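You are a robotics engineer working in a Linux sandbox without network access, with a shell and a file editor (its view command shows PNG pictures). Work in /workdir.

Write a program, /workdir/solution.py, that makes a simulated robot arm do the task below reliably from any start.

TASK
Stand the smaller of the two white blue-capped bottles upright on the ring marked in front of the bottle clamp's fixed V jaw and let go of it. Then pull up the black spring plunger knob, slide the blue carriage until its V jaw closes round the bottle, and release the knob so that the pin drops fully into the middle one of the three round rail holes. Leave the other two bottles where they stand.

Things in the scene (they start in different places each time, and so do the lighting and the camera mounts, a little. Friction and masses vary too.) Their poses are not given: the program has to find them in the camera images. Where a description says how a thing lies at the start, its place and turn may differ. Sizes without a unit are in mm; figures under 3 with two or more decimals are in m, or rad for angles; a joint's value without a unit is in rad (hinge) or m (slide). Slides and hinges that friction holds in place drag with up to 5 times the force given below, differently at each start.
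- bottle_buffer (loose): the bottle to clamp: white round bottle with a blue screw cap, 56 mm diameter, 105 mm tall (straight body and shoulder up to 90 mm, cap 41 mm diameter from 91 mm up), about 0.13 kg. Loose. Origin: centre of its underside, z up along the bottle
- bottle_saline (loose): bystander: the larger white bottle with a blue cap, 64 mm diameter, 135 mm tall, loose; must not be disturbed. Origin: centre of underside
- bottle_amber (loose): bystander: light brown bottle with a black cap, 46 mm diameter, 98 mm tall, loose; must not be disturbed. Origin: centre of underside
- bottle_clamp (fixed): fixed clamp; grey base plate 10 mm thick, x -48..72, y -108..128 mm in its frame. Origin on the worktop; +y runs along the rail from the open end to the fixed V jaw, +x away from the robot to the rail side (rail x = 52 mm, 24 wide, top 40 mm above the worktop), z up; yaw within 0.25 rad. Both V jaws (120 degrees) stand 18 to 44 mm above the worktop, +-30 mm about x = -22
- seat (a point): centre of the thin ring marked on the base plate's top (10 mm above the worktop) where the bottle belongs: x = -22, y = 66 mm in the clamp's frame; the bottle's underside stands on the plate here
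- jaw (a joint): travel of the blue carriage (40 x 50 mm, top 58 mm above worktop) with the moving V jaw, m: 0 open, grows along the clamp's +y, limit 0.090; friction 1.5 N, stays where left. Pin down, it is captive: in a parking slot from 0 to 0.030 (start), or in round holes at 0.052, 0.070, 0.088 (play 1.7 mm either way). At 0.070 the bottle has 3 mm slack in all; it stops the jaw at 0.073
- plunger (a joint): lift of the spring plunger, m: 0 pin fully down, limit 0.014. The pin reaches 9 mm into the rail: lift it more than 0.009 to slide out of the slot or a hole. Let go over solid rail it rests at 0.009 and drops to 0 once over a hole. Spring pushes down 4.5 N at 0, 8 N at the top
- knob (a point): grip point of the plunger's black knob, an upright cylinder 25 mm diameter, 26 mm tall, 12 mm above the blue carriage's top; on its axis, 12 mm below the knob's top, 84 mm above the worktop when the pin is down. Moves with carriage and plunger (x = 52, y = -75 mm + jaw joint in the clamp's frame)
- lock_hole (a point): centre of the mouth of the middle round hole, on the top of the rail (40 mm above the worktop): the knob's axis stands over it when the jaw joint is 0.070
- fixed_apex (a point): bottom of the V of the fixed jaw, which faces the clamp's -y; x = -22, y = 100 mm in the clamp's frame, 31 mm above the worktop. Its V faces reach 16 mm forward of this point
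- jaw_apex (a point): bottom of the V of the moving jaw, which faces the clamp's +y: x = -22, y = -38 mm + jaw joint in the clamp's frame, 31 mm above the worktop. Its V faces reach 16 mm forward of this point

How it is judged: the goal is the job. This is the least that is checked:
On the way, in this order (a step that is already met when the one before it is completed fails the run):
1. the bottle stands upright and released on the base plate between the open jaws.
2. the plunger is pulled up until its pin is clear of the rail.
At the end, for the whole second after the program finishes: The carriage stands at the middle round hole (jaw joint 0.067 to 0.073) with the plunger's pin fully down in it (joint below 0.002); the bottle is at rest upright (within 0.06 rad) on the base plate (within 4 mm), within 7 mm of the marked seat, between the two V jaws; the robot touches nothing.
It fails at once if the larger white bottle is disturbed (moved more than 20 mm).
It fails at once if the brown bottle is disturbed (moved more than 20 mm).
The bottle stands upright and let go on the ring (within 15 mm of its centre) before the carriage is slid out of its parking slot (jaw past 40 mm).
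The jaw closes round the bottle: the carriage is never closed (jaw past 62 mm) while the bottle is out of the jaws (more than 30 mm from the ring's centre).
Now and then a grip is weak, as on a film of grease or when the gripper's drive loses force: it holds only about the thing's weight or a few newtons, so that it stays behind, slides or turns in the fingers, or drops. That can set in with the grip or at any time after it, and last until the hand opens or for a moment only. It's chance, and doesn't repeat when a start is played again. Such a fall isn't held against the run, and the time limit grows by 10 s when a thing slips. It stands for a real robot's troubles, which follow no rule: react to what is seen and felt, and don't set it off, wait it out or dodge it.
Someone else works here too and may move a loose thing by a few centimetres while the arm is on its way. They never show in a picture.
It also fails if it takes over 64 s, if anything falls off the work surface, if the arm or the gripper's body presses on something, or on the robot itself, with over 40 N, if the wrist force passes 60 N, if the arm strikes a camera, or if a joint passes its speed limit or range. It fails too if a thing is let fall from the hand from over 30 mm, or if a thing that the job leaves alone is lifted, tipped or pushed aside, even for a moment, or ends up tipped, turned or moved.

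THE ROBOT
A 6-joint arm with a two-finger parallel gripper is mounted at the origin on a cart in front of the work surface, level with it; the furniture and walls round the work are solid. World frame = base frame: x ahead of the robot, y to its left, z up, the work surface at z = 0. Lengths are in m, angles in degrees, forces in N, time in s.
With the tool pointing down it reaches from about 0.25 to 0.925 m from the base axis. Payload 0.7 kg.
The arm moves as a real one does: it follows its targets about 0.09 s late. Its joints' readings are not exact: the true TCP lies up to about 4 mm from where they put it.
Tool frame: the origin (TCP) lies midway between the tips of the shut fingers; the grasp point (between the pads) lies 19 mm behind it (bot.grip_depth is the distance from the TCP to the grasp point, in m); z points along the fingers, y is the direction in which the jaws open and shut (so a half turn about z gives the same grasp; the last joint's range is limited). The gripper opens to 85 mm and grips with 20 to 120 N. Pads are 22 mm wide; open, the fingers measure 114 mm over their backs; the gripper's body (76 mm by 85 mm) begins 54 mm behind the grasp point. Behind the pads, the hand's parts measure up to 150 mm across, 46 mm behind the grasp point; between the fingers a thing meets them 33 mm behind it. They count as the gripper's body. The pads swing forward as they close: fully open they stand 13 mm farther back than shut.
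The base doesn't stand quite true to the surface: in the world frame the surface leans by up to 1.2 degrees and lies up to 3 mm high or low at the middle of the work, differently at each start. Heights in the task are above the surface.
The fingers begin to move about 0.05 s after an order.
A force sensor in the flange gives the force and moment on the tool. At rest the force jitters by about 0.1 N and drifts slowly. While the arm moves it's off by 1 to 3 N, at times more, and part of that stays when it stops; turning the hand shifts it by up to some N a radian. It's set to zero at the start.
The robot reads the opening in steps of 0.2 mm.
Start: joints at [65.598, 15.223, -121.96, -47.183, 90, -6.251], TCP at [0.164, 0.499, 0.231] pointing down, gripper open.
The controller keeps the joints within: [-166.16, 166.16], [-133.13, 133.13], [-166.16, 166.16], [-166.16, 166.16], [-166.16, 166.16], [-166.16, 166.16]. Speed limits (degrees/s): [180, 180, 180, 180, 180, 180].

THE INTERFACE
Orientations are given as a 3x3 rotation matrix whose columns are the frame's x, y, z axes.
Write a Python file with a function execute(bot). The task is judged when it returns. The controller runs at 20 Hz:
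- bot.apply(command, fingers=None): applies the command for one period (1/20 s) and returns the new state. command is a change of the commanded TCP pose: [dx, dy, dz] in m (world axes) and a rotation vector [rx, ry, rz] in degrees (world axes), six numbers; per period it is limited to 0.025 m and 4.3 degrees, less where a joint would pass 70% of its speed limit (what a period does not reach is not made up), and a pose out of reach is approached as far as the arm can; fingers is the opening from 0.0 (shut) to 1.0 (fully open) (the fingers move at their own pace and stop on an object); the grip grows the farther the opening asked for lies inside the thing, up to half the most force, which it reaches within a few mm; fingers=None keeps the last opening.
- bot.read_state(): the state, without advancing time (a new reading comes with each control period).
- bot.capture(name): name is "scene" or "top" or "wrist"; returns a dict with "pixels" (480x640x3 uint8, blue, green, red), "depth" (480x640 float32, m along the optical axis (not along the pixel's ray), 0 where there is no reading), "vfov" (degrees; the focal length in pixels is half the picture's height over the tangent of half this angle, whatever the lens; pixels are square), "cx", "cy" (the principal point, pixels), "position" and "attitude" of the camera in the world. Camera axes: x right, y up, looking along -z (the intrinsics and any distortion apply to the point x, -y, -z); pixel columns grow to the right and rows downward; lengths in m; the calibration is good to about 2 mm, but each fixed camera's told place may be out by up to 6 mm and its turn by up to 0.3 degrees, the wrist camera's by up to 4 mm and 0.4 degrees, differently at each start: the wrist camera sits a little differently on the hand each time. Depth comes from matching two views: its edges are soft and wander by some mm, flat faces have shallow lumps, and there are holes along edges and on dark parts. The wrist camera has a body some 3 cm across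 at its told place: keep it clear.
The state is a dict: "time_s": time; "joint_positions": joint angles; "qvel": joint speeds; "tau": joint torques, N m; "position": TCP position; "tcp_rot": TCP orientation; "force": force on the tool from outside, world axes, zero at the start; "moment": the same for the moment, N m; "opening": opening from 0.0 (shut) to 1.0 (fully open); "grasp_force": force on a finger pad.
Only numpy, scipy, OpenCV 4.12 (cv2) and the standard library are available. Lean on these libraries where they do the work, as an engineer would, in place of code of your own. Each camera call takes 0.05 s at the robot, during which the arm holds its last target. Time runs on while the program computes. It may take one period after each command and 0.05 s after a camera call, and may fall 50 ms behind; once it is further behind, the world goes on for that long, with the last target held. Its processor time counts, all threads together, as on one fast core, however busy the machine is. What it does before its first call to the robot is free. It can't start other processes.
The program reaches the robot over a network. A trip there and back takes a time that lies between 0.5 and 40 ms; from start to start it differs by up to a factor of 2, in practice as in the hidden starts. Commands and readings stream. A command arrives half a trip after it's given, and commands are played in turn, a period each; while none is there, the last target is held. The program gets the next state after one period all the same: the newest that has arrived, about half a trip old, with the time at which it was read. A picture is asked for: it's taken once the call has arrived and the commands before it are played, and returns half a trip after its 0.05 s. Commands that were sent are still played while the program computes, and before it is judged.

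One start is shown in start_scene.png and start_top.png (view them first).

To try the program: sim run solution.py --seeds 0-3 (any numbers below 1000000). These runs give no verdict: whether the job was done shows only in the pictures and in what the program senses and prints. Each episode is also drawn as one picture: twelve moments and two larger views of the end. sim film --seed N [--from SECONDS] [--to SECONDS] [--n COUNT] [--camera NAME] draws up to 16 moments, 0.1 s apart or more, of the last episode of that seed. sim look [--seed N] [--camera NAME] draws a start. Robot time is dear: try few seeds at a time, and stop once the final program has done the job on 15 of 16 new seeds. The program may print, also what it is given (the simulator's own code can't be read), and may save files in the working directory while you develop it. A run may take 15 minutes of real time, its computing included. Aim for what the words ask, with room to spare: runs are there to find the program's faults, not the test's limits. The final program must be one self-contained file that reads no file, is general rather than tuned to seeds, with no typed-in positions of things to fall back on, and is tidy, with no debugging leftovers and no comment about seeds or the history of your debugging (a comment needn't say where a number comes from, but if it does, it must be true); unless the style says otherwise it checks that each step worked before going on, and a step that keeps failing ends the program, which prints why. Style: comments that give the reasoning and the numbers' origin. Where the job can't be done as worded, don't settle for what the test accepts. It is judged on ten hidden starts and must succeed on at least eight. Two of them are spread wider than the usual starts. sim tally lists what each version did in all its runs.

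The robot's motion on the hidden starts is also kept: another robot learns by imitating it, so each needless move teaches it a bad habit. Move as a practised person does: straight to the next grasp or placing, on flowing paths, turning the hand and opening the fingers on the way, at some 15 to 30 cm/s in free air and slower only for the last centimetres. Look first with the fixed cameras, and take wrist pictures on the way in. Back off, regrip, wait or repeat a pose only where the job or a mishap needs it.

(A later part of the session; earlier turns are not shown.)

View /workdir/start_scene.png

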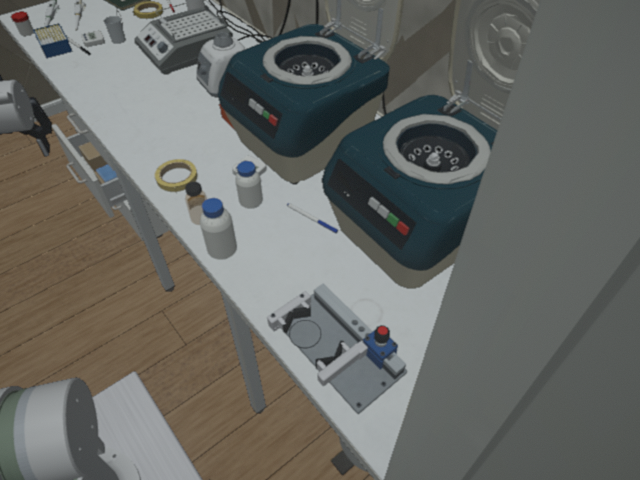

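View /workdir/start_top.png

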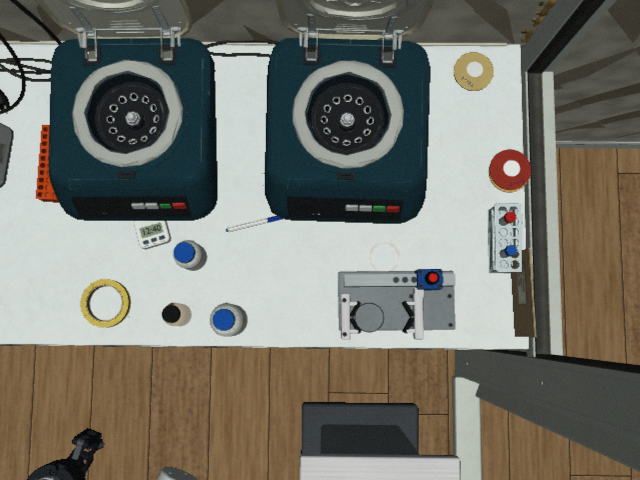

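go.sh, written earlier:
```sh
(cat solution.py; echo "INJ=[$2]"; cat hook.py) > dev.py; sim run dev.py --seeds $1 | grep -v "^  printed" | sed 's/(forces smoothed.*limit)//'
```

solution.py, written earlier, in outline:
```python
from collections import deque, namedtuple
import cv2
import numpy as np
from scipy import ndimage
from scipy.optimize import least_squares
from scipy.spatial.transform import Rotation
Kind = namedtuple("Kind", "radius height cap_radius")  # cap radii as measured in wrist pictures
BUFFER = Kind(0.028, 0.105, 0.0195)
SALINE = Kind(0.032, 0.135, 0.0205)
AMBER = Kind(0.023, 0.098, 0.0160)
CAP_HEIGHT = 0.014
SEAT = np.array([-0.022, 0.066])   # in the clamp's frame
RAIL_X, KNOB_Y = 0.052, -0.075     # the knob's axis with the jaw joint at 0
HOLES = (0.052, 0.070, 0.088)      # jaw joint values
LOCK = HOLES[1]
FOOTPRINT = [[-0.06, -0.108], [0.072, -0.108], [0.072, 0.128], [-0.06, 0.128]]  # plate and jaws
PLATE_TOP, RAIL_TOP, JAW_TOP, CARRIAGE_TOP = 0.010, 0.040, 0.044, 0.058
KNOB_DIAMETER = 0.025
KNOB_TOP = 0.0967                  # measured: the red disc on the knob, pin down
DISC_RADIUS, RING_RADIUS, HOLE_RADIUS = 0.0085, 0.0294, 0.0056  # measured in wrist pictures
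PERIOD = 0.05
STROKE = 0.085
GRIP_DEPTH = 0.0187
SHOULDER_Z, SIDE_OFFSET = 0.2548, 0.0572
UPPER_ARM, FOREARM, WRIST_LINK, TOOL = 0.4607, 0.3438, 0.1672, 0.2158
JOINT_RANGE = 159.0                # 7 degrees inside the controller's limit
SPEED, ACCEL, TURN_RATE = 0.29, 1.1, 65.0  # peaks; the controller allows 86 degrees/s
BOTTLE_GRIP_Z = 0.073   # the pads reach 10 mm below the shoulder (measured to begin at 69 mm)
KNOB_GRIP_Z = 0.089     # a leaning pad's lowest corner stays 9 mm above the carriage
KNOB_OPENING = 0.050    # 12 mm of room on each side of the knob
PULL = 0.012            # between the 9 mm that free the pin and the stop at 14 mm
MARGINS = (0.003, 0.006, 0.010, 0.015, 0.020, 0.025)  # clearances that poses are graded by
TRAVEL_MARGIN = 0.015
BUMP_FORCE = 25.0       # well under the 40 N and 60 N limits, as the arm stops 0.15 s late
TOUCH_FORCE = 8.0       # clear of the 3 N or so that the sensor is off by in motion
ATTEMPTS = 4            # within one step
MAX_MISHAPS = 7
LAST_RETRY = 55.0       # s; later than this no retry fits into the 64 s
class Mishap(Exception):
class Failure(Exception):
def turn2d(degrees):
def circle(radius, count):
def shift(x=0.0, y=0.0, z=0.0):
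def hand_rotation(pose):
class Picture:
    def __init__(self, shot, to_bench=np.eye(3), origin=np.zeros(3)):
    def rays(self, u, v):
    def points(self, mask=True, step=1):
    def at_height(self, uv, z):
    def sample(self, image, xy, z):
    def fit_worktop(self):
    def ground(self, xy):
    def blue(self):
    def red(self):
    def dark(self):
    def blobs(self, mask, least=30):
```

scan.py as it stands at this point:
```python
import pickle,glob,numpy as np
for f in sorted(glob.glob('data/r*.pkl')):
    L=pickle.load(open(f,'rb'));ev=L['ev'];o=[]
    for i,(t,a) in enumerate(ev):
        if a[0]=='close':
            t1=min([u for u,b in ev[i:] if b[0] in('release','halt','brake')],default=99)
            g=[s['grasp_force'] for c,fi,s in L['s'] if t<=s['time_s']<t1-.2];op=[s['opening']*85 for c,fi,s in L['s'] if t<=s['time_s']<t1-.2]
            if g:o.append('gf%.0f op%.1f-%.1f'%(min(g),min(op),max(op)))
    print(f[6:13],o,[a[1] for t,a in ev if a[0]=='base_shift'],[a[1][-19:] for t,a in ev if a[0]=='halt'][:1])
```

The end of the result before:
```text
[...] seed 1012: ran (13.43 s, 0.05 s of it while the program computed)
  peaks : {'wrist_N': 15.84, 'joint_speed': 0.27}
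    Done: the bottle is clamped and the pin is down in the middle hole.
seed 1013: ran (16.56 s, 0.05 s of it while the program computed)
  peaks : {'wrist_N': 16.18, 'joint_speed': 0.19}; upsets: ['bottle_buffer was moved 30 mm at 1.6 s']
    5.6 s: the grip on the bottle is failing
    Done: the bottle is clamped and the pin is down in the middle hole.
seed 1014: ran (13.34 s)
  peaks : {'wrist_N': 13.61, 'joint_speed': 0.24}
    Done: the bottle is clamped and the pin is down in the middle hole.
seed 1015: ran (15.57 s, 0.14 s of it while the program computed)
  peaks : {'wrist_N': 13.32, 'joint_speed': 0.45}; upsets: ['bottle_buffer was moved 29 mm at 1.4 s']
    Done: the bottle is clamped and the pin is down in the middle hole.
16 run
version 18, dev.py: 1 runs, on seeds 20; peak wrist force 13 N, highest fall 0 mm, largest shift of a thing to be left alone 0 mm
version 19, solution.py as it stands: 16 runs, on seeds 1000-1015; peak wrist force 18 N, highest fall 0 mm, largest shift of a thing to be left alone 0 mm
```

```bash
cd /workdir; bash go.sh 1009 | tail -3; cat > t4.py <<'E'
exec(open('t.py').read().split("for fn in")[0])
import os,sys
fn=max(glob.glob('data/r*.pkl'),key=os.path.getmtime);print(fn)
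L=pickle.load(open(fn,'rb'));d={'top':L['pics'][0][2],'scene':L['pics'][1][2],'state':L['s'][0][2]}
j=Job(B(d));sc=j.scene;print(sc.bottles.values(),j.clamp.place(SEAT),j.clamp.yaw)
np.set_printoptions(precision=1)
picks=j.poses_at(sc.bottles[BUFFER]+[0,0,BOTTLE_GRIP_Z-.105],j.YAWS);places=j.poses_at([*j.clamp.place(SEAT),.083],j.YAWS)
print(j.YAWS);print(sc.crowding(picks,STROKE,[BUFFER]).reshape(5,-1));print(sc.crowding(places,STROKE,[BUFFER]).reshape(5,-1));print(within_joint_range(places).reshape(5,-1)*1)
H=np.maximum(sc.fixed,sc.things())[::-1,::-1]
im=cv2.resize(cv2.applyColorMap(np.clip(H/.3*255,0,255).astype('u1'),cv2.COLORMAP_TURBO),None,fx=3.2,fy=3.2,interpolation=0)
cv2.imwrite('m.png',np.vstack([np.hstack([d['top']['pixels'],d['scene']['pixels']]),im]))
E
python3 t4.py
```

View /workdir/m.png

```text
    log 4122036
seed 1009 drawn, picture: /workdir/pics/film_70_1009.png
1 run
data/r4122036.pkl
dict_values([array([0.6641, 0.2722, 0.1002]), array([0.471 , 0.4054, 0.1332]), array([0.4976, 0.2494, 0.0977])]) [0.5084 0.0579] -6.224761677394079
[-70. -60. -50. -40. -30. -20. -10.   0.  10.  20.  30.  40.  50.  60.  70.  80.  90. 100. 110. 120. 130.]
[[inf inf inf inf inf inf inf inf inf inf inf inf inf inf inf inf inf inf inf inf inf]
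 [inf inf inf inf inf inf inf inf inf inf inf inf inf inf inf inf inf inf inf inf inf]
 [inf inf inf inf inf inf inf inf inf inf inf inf inf inf inf inf inf inf inf inf inf]
 [inf inf inf inf inf inf inf inf inf inf inf inf inf inf inf inf inf inf inf inf inf]
 [inf inf inf inf inf inf inf inf inf inf inf inf inf inf inf inf inf inf inf inf inf]]
[[0.2 0.  0.2 2.2 3.5 4.6 4.6 inf inf 4.6 4.6 3.5 2.2 1.  0.2 0.2 0.2 0.2 0.2 0.  0. ]
 [0.  0.  0.  0.  0.  0.2 0.2 0.2 1.  1.  1.  0.2 0.  0.  0.2 0.2 0.2 1.  1.  1.  0.2]
 [0.  0.  0.  0.  0.  0.  0.  0.  0.  0.  0.  0.  0.  0.  0.2 0.2 0.2 1.  2.2 2.2 2.2]
 [0.  0.  0.  0.  0.  0.  0.  0.  0.  0.  0.  0.  0.  0.  0.  0.2 0.2 2.2 2.2 3.5 inf]
 [0.  0.  0.  0.  0.  0.  0.  inf inf 0.  0.  0.  0.  0.  0.  0.2 0.2 2.2 3.5 4.6 inf]]
[[1 1 1 1 1 1 1 1 1 1 1 1 1 1 1 1 1 1 1 1 1]
 [1 1 1 1 1 1 1 1 1 1 1 1 1 1 1 1 1 1 1 1 1]
 [1 1 1 1 1 1 1 1 1 1 1 1 1 1 1 1 1 1 1 1 1]
 [1 1 1 1 1 1 1 1 1 1 1 1 1 1 1 1 1 1 1 1 1]
 [1 1 1 1 1 1 1 0 0 1 1 1 1 1 1 1 1 1 1 1 1]]
```

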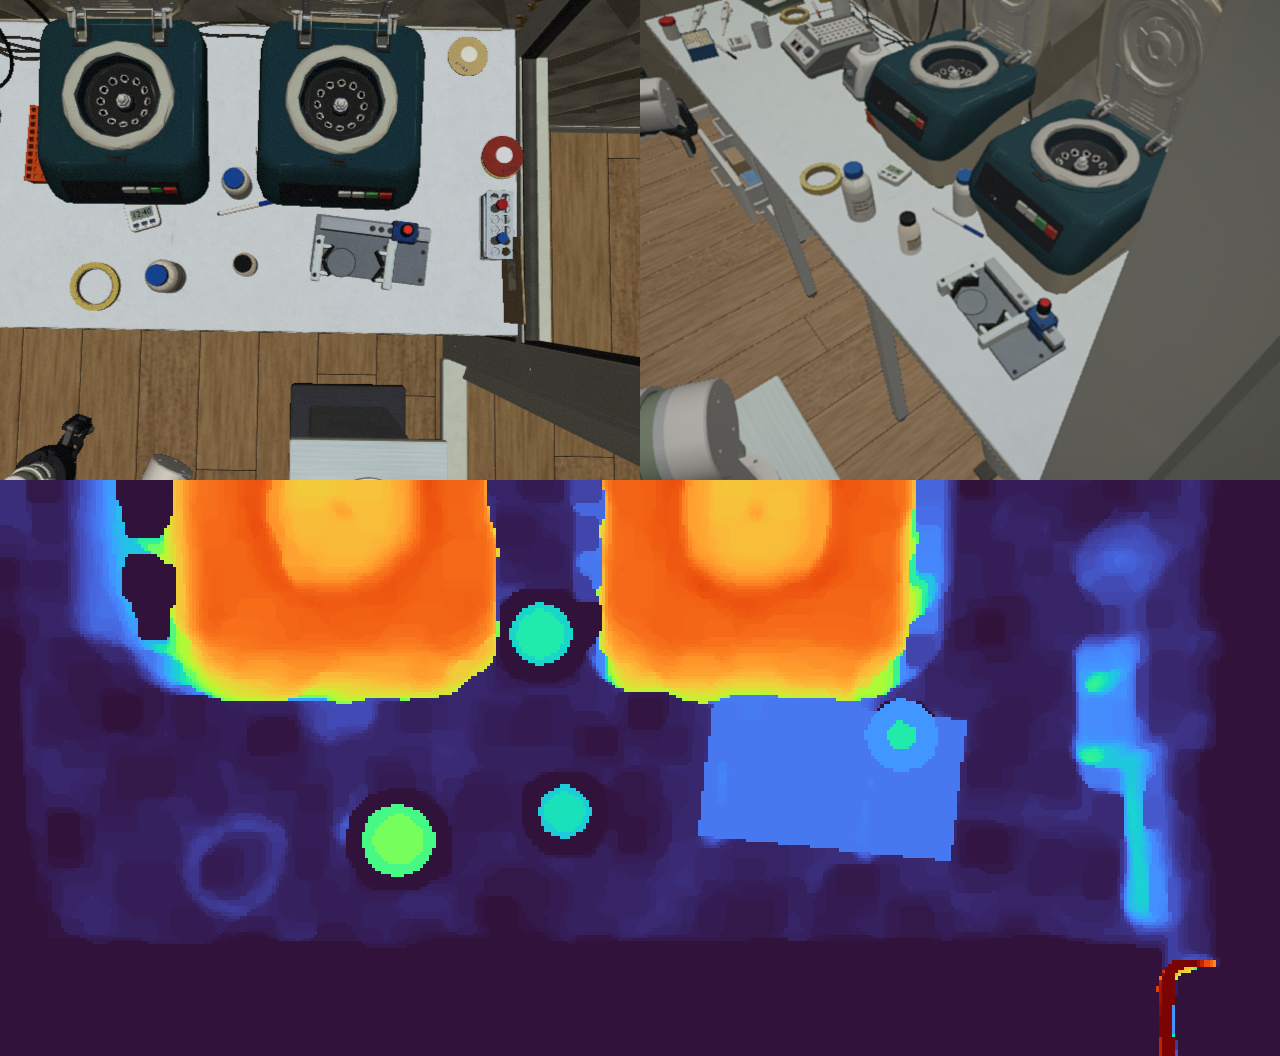

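```bash
cd /workdir; cat > t5.py <<'E'
exec(open('t.py').read().split("for fn in")[0])
import solution as S
L=pickle.load(open('data/r4122036.pkl','rb'));d={'top':L['pics'][0][2],'scene':L['pics'][1][2],'state':L['s'][0][2]}
j=Job(B(d));sc=j.scene;cap=sc.bottles[BUFFER]
H=np.maximum(sc.fixed,sc.things([BUFFER]))
c=sc.cells(cap);print((H[c[0]-22:c[0]+8:2,c[1]-36:c[1]+37:3][::-1,::-1]*1e3).astype(int))
occ=H[...,None]>np.arange(0,.4,.003);D=(ndimage.distance_transform_edt(~occ)-ndimage.distance_transform_edt(occ))*.003
op=.052;pad=op/2;kn=.075-.13*(STROKE-op)
fin=np.vstack([block((-.011,.011),(pad,pad+.0145),(-.017,.019)),block((-.019,.019),(pad,(pad+.0145+kn)/2),(.02,.035))])
ell=lambda s,a,b:np.c_[circle(1,24)*[a,b],np.full(24,-s)]
sph=np.random.randn(60,3);sph=sph/np.linalg.norm(sph,axis=1)[:,None]*.015+[.081,.0115,-.124]
P=np.vstack([fin,fin*[1,-1,1],block((-.014,.014),(-kn,kn),(.04,.06)),*[ell(s,.038,.0425) for s in np.arange(.054,.2,.015)],sph])
res=[]
for lean in range(-15,56,5):
  for yaw in range(-150,181,5):
    R=hand_rotation([0,0,0,yaw,lean]);g=np.r_[cap[:2],.098]-R[:,2]*.010
    p=np.r_[g,yaw,lean][None]
    if not within_joint_range(p)[0]: continue
    Q=np.vstack([g+P@R.T,g+wrist_points(p)[0]]);i=sc.cells(Q);res.append((D[i[:,0],i[:,1],np.clip((Q[:,2]/.003).round().astype(int),0,133)].min().round(4),yaw,lean))
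print(sorted(res,reverse=True)[:8])
E
python3 t5.py; rm -f pics/look*; for s in $(seq 2000 2119); do sim look --seed $s --camera top; done > looks.txt; python3 -c "
import cv2,numpy as np
fs=[l.split()[1] for l in open('looks.txt')]
im=[cv2.imread(f)[120:350,140:340] for f in fs]
im=[cv2.putText(i.copy(),str(k),(5,225),0,.7,(0,0,255),2) for k,i in enumerate(im)]
cv2.imwrite('m.png',cv2.resize(np.vstack([np.hstack(im[i:i+15]) for i in range(0,120,15)]),None,fx=.66,fy=.66,interpolation=cv2.INTER_AREA))"
```

View /workdir/m.png

```text
[[235 235 236 236 236 236 232 217   0   0   0   0   0   0   0   0   0   0   0 216 230 234 234 235 236]
 [235 235 236 236 236 235 229 215   0   0   0   0   0   0   0   0   0   0   0 207 226 231 231 235 236]
 [234 235 236 236 233 233 226 213   0   0   0   0   0   0   0   0   0   0   0 207 221 226 231 233 236]
 [232 235 235 232 231 228 221 205   0   0   0   0   0   0   0   0   0   0   0 201 217 223 227 232 233]
 [230 233 233 231 229 225 220 193   0   0   0   0   0   0   0   0   0   0  50 194 214 221 226 229 232]
 [226 228 231 225 223 217 200 193   0   0   0   0   0   0   0   0   0   0  50 193 212 215 219 225 229]
 [219 219 222 223 215 210 199 187   0   0   0   0   0   0   0   0   0  15  50 183 208 211 213 219 226]
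 [217 215 215 209 194 194 188 172   2   0   0   0   0   0   0   0   0   8  50  97 197 203 208 215 221]
 [215 213 211 197 191 191 183   7   3   0   0   0   0   0   0   0   2   8  46  97 185 194 201 212 218]
 [213 211 210 190 190 180   8   7   4   0   0   0   0   0   0   0   4   8  19  97 169 190 198 202 202]
 [210 207 201 189 185   8   8   7   5   5   2   0   0   0   2   5   5   7   7  52 156 181 187 187 187]
 [201 197 190 182   9   8   8   7   5   5   5   5   5   5   5   7   7   7   7   9 124 169 179 179 179]
 [181 180 178   9   9   8   8   7   6   6   6   7   7   7   7   7   7   7   7   9  11   6   2   2   2]
 [  7   7   7   8   9   8   7   7   7   7   7   4   4   4   5   5   7   7   7   9   6   6   1   1   1]
 [  6   7   7   8   9   8   6   6   6   6   4   3   3   4   5   5   7   7   8   9   6   5   1   1   1]]
[(np.float64(0.009), -115, -5), (np.float64(0.0073), -110, -5), (np.float64(0.006), -110, 0), (np.float64(0.006), -115, -10), (np.float64(0.006), -120, -5), (np.float64(0.0052), 115, 10), (np.float64(0.0042), -100, 0), (np.float64(0.0042), -105, -5)]
```

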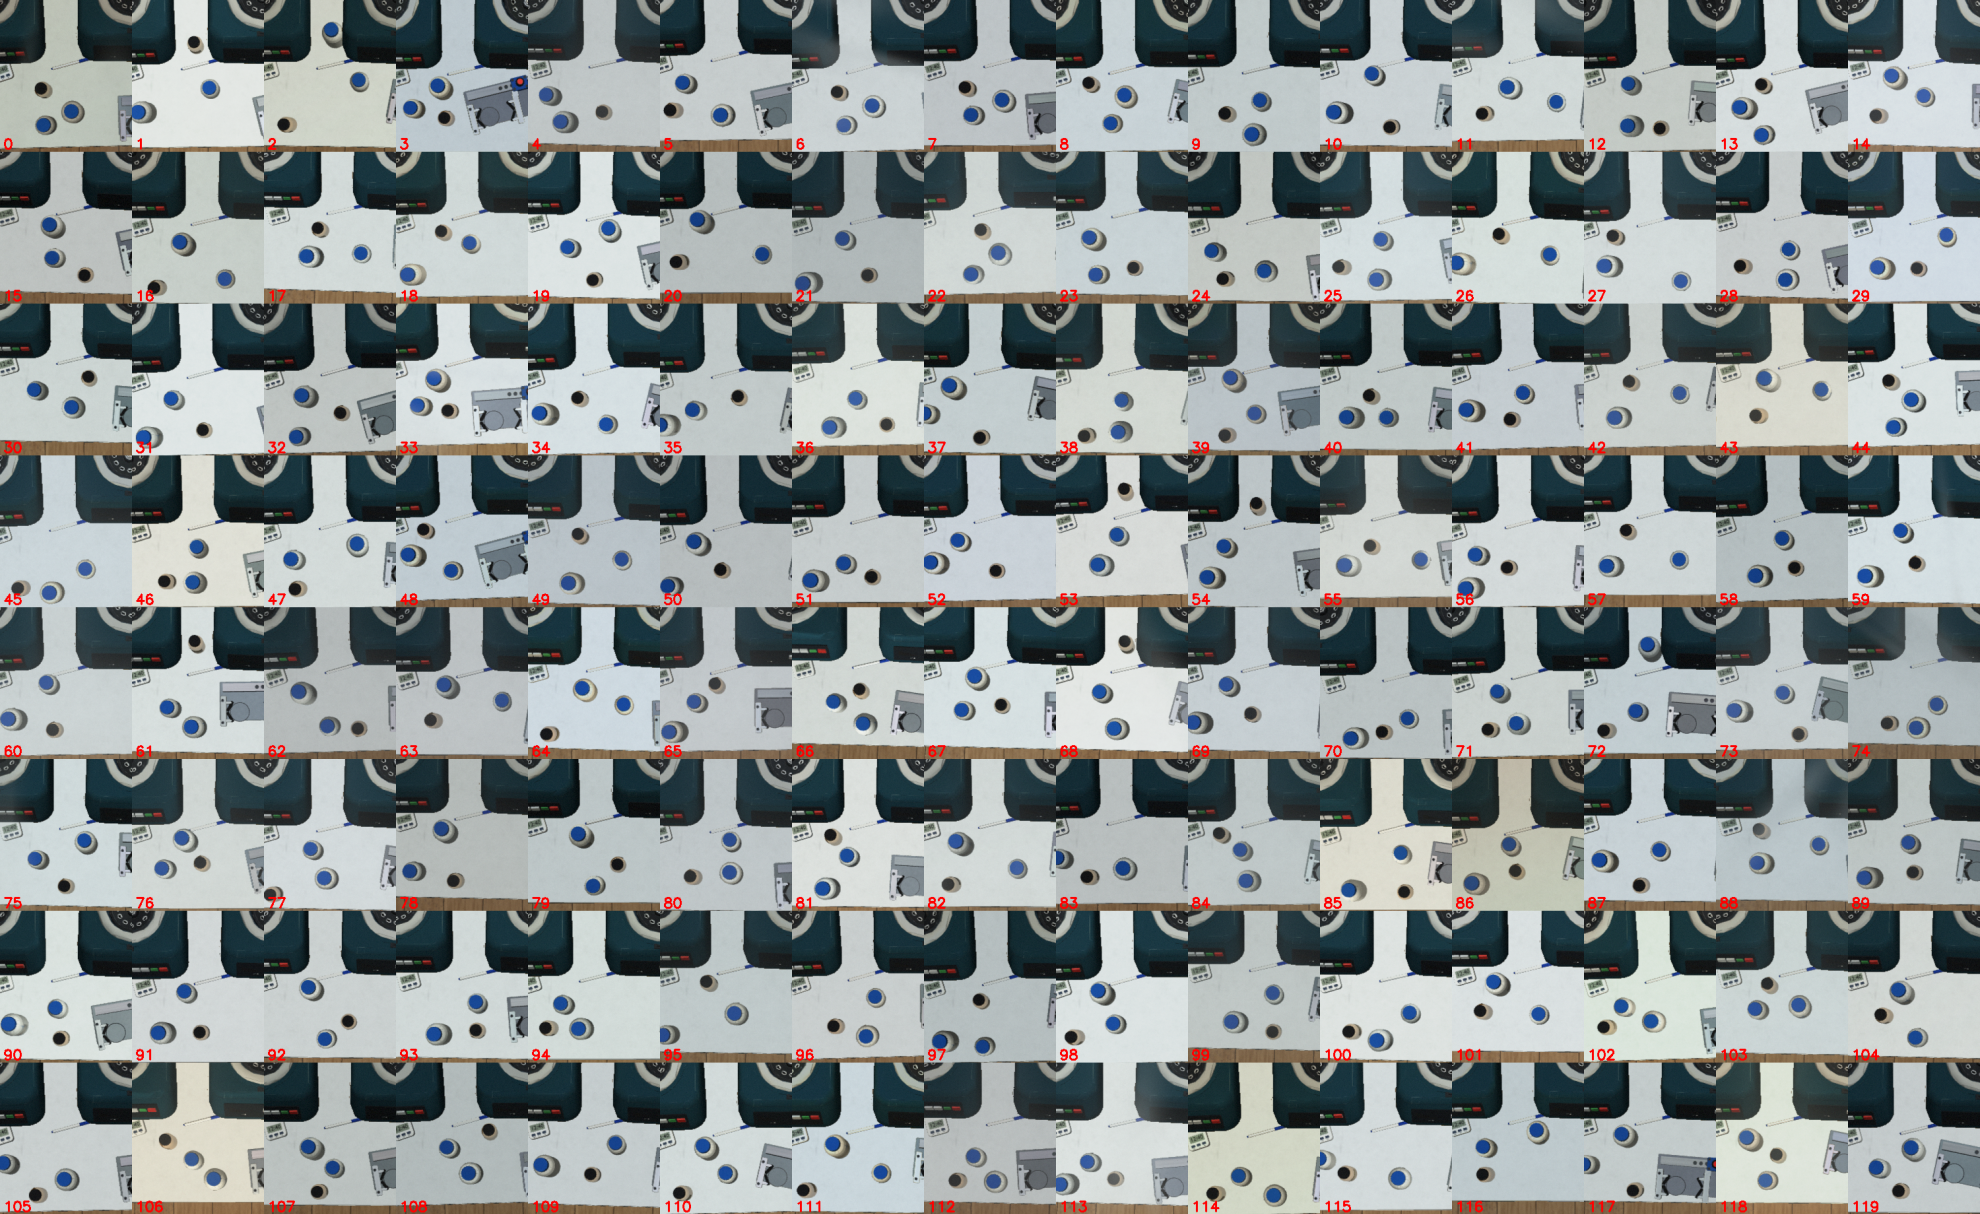

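```bash
cd /workdir; python3 -c "
import cv2,numpy as np
fs=[l.split()[-1] for l in open('final.txt') if 'drawn' in l];print(len(fs))
o=[]
for f in fs:
    i=cv2.imread(f)[675:];t=np.hstack([cv2.resize(i[150:450,120:480],(264,220)),cv2.resize(i[170:330,720:1100],(522,220))]);o.append(cv2.putText(t,f[-8:-4],(5,22),0,.7,(0,0,255),2))
while len(o)%2:o.append(o[0]*0)
cv2.imwrite('m.png',np.vstack([np.hstack(o[i:i+2]) for i in range(0,len(o),2)]))"; sim tally | tail -3; grep -n -i "seed\|debug\|open(" solution.py
```

View /workdir/m.png

```text
16
version 18, dev.py: 1 runs, on seeds 20; peak wrist force 13 N, highest fall 0 mm, largest shift of a thing to be left alone 0 mm
version 19, solution.py as it stands: 16 runs, on seeds 1000-1015; peak wrist force 18 N, highest fall 0 mm, largest shift of a thing to be left alone 0 mm
version 20, dev.py: 1 runs, on seeds 1009; peak wrist force 0 N, highest fall 0 mm, largest shift of a thing to be left alone 0 mm
```

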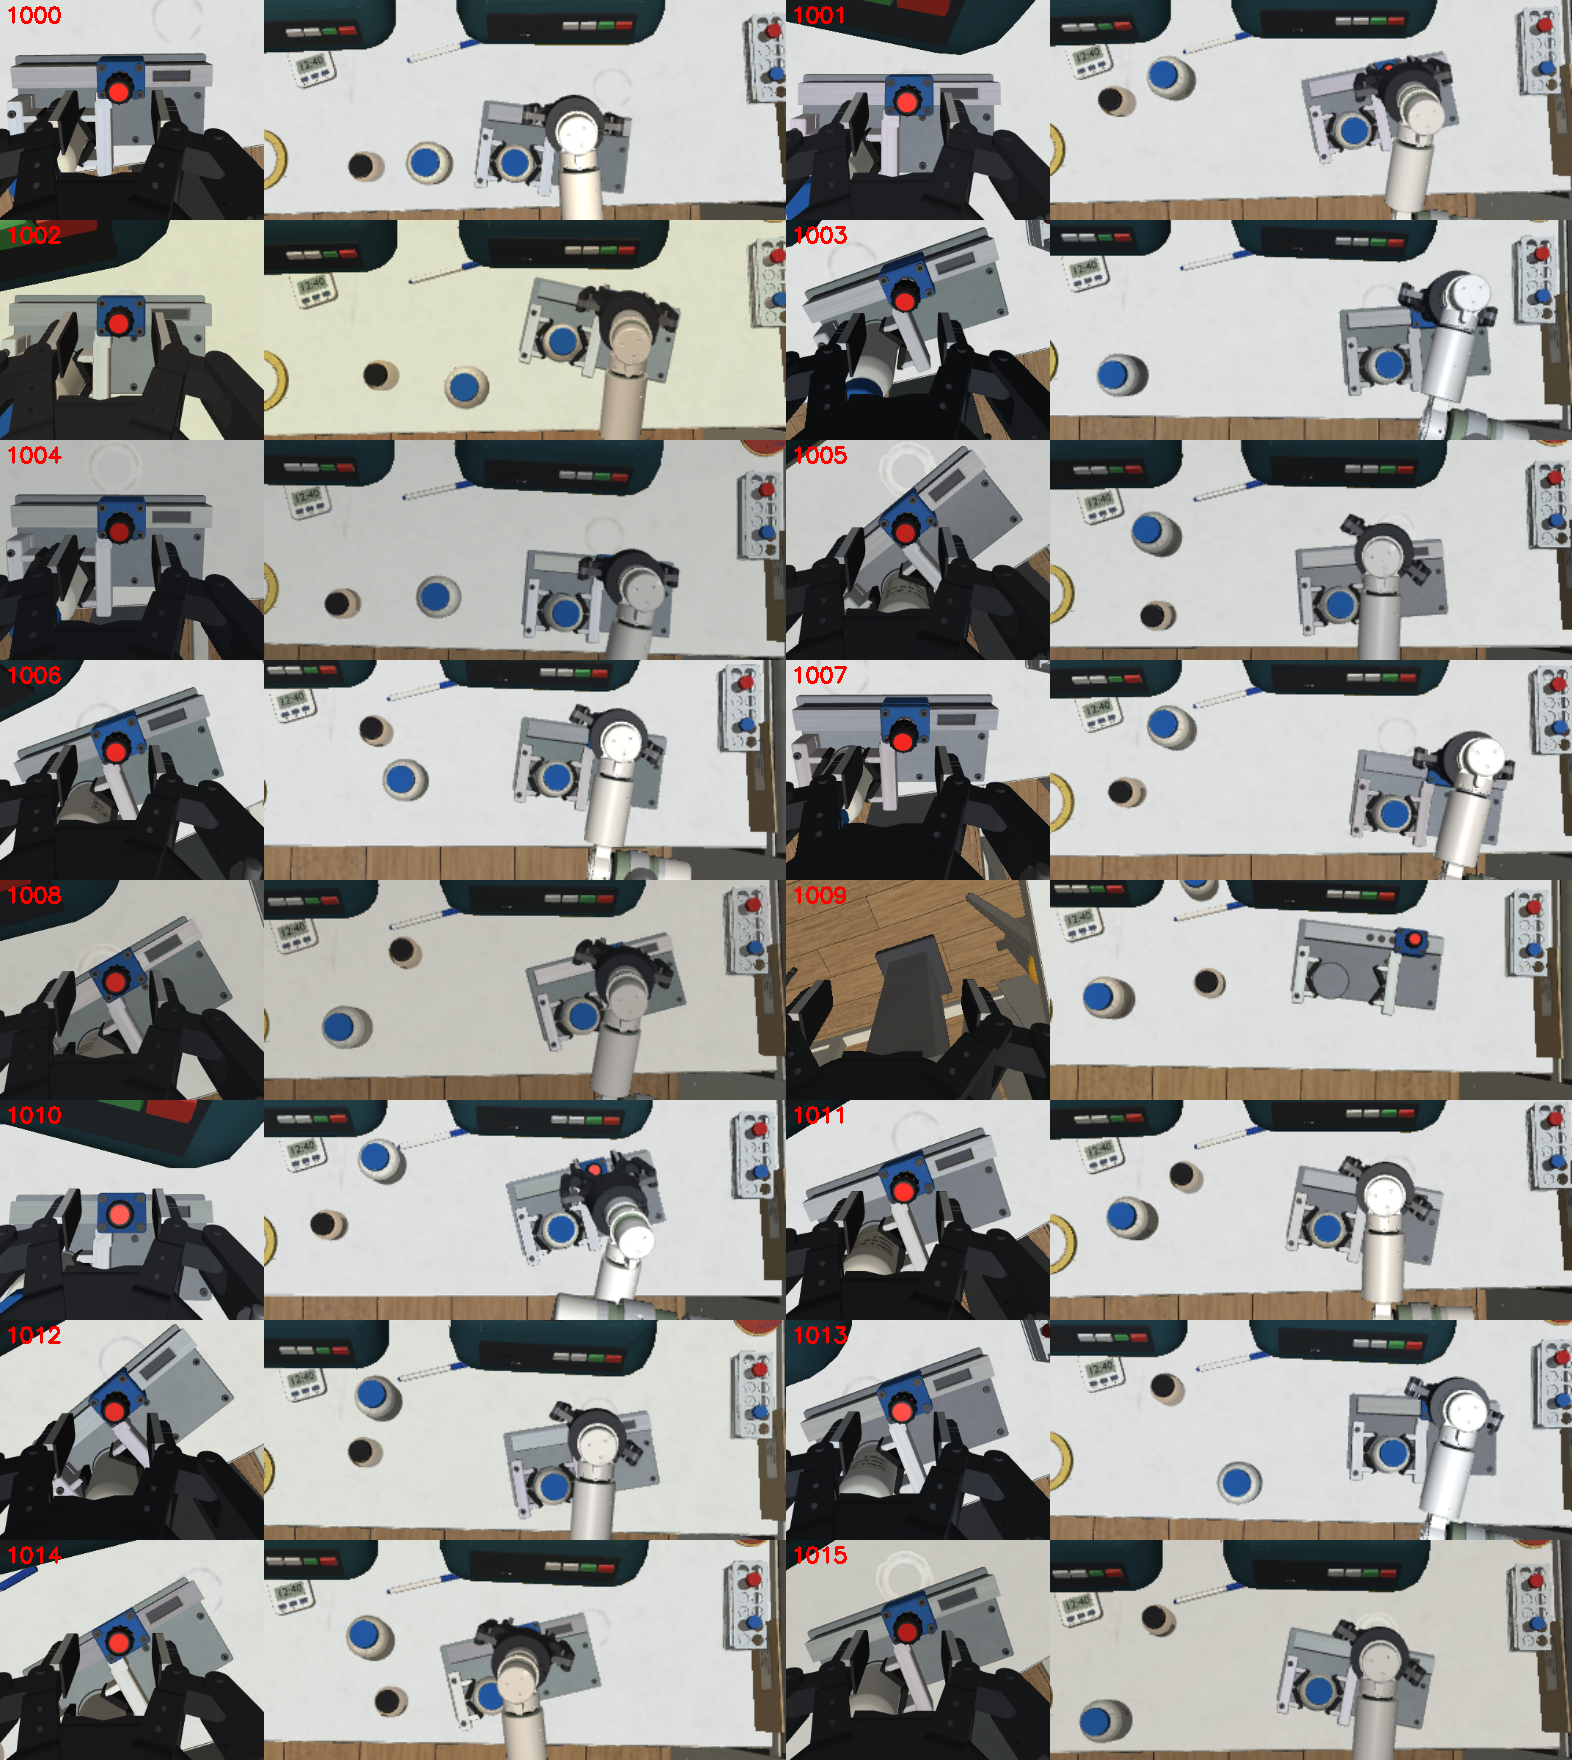

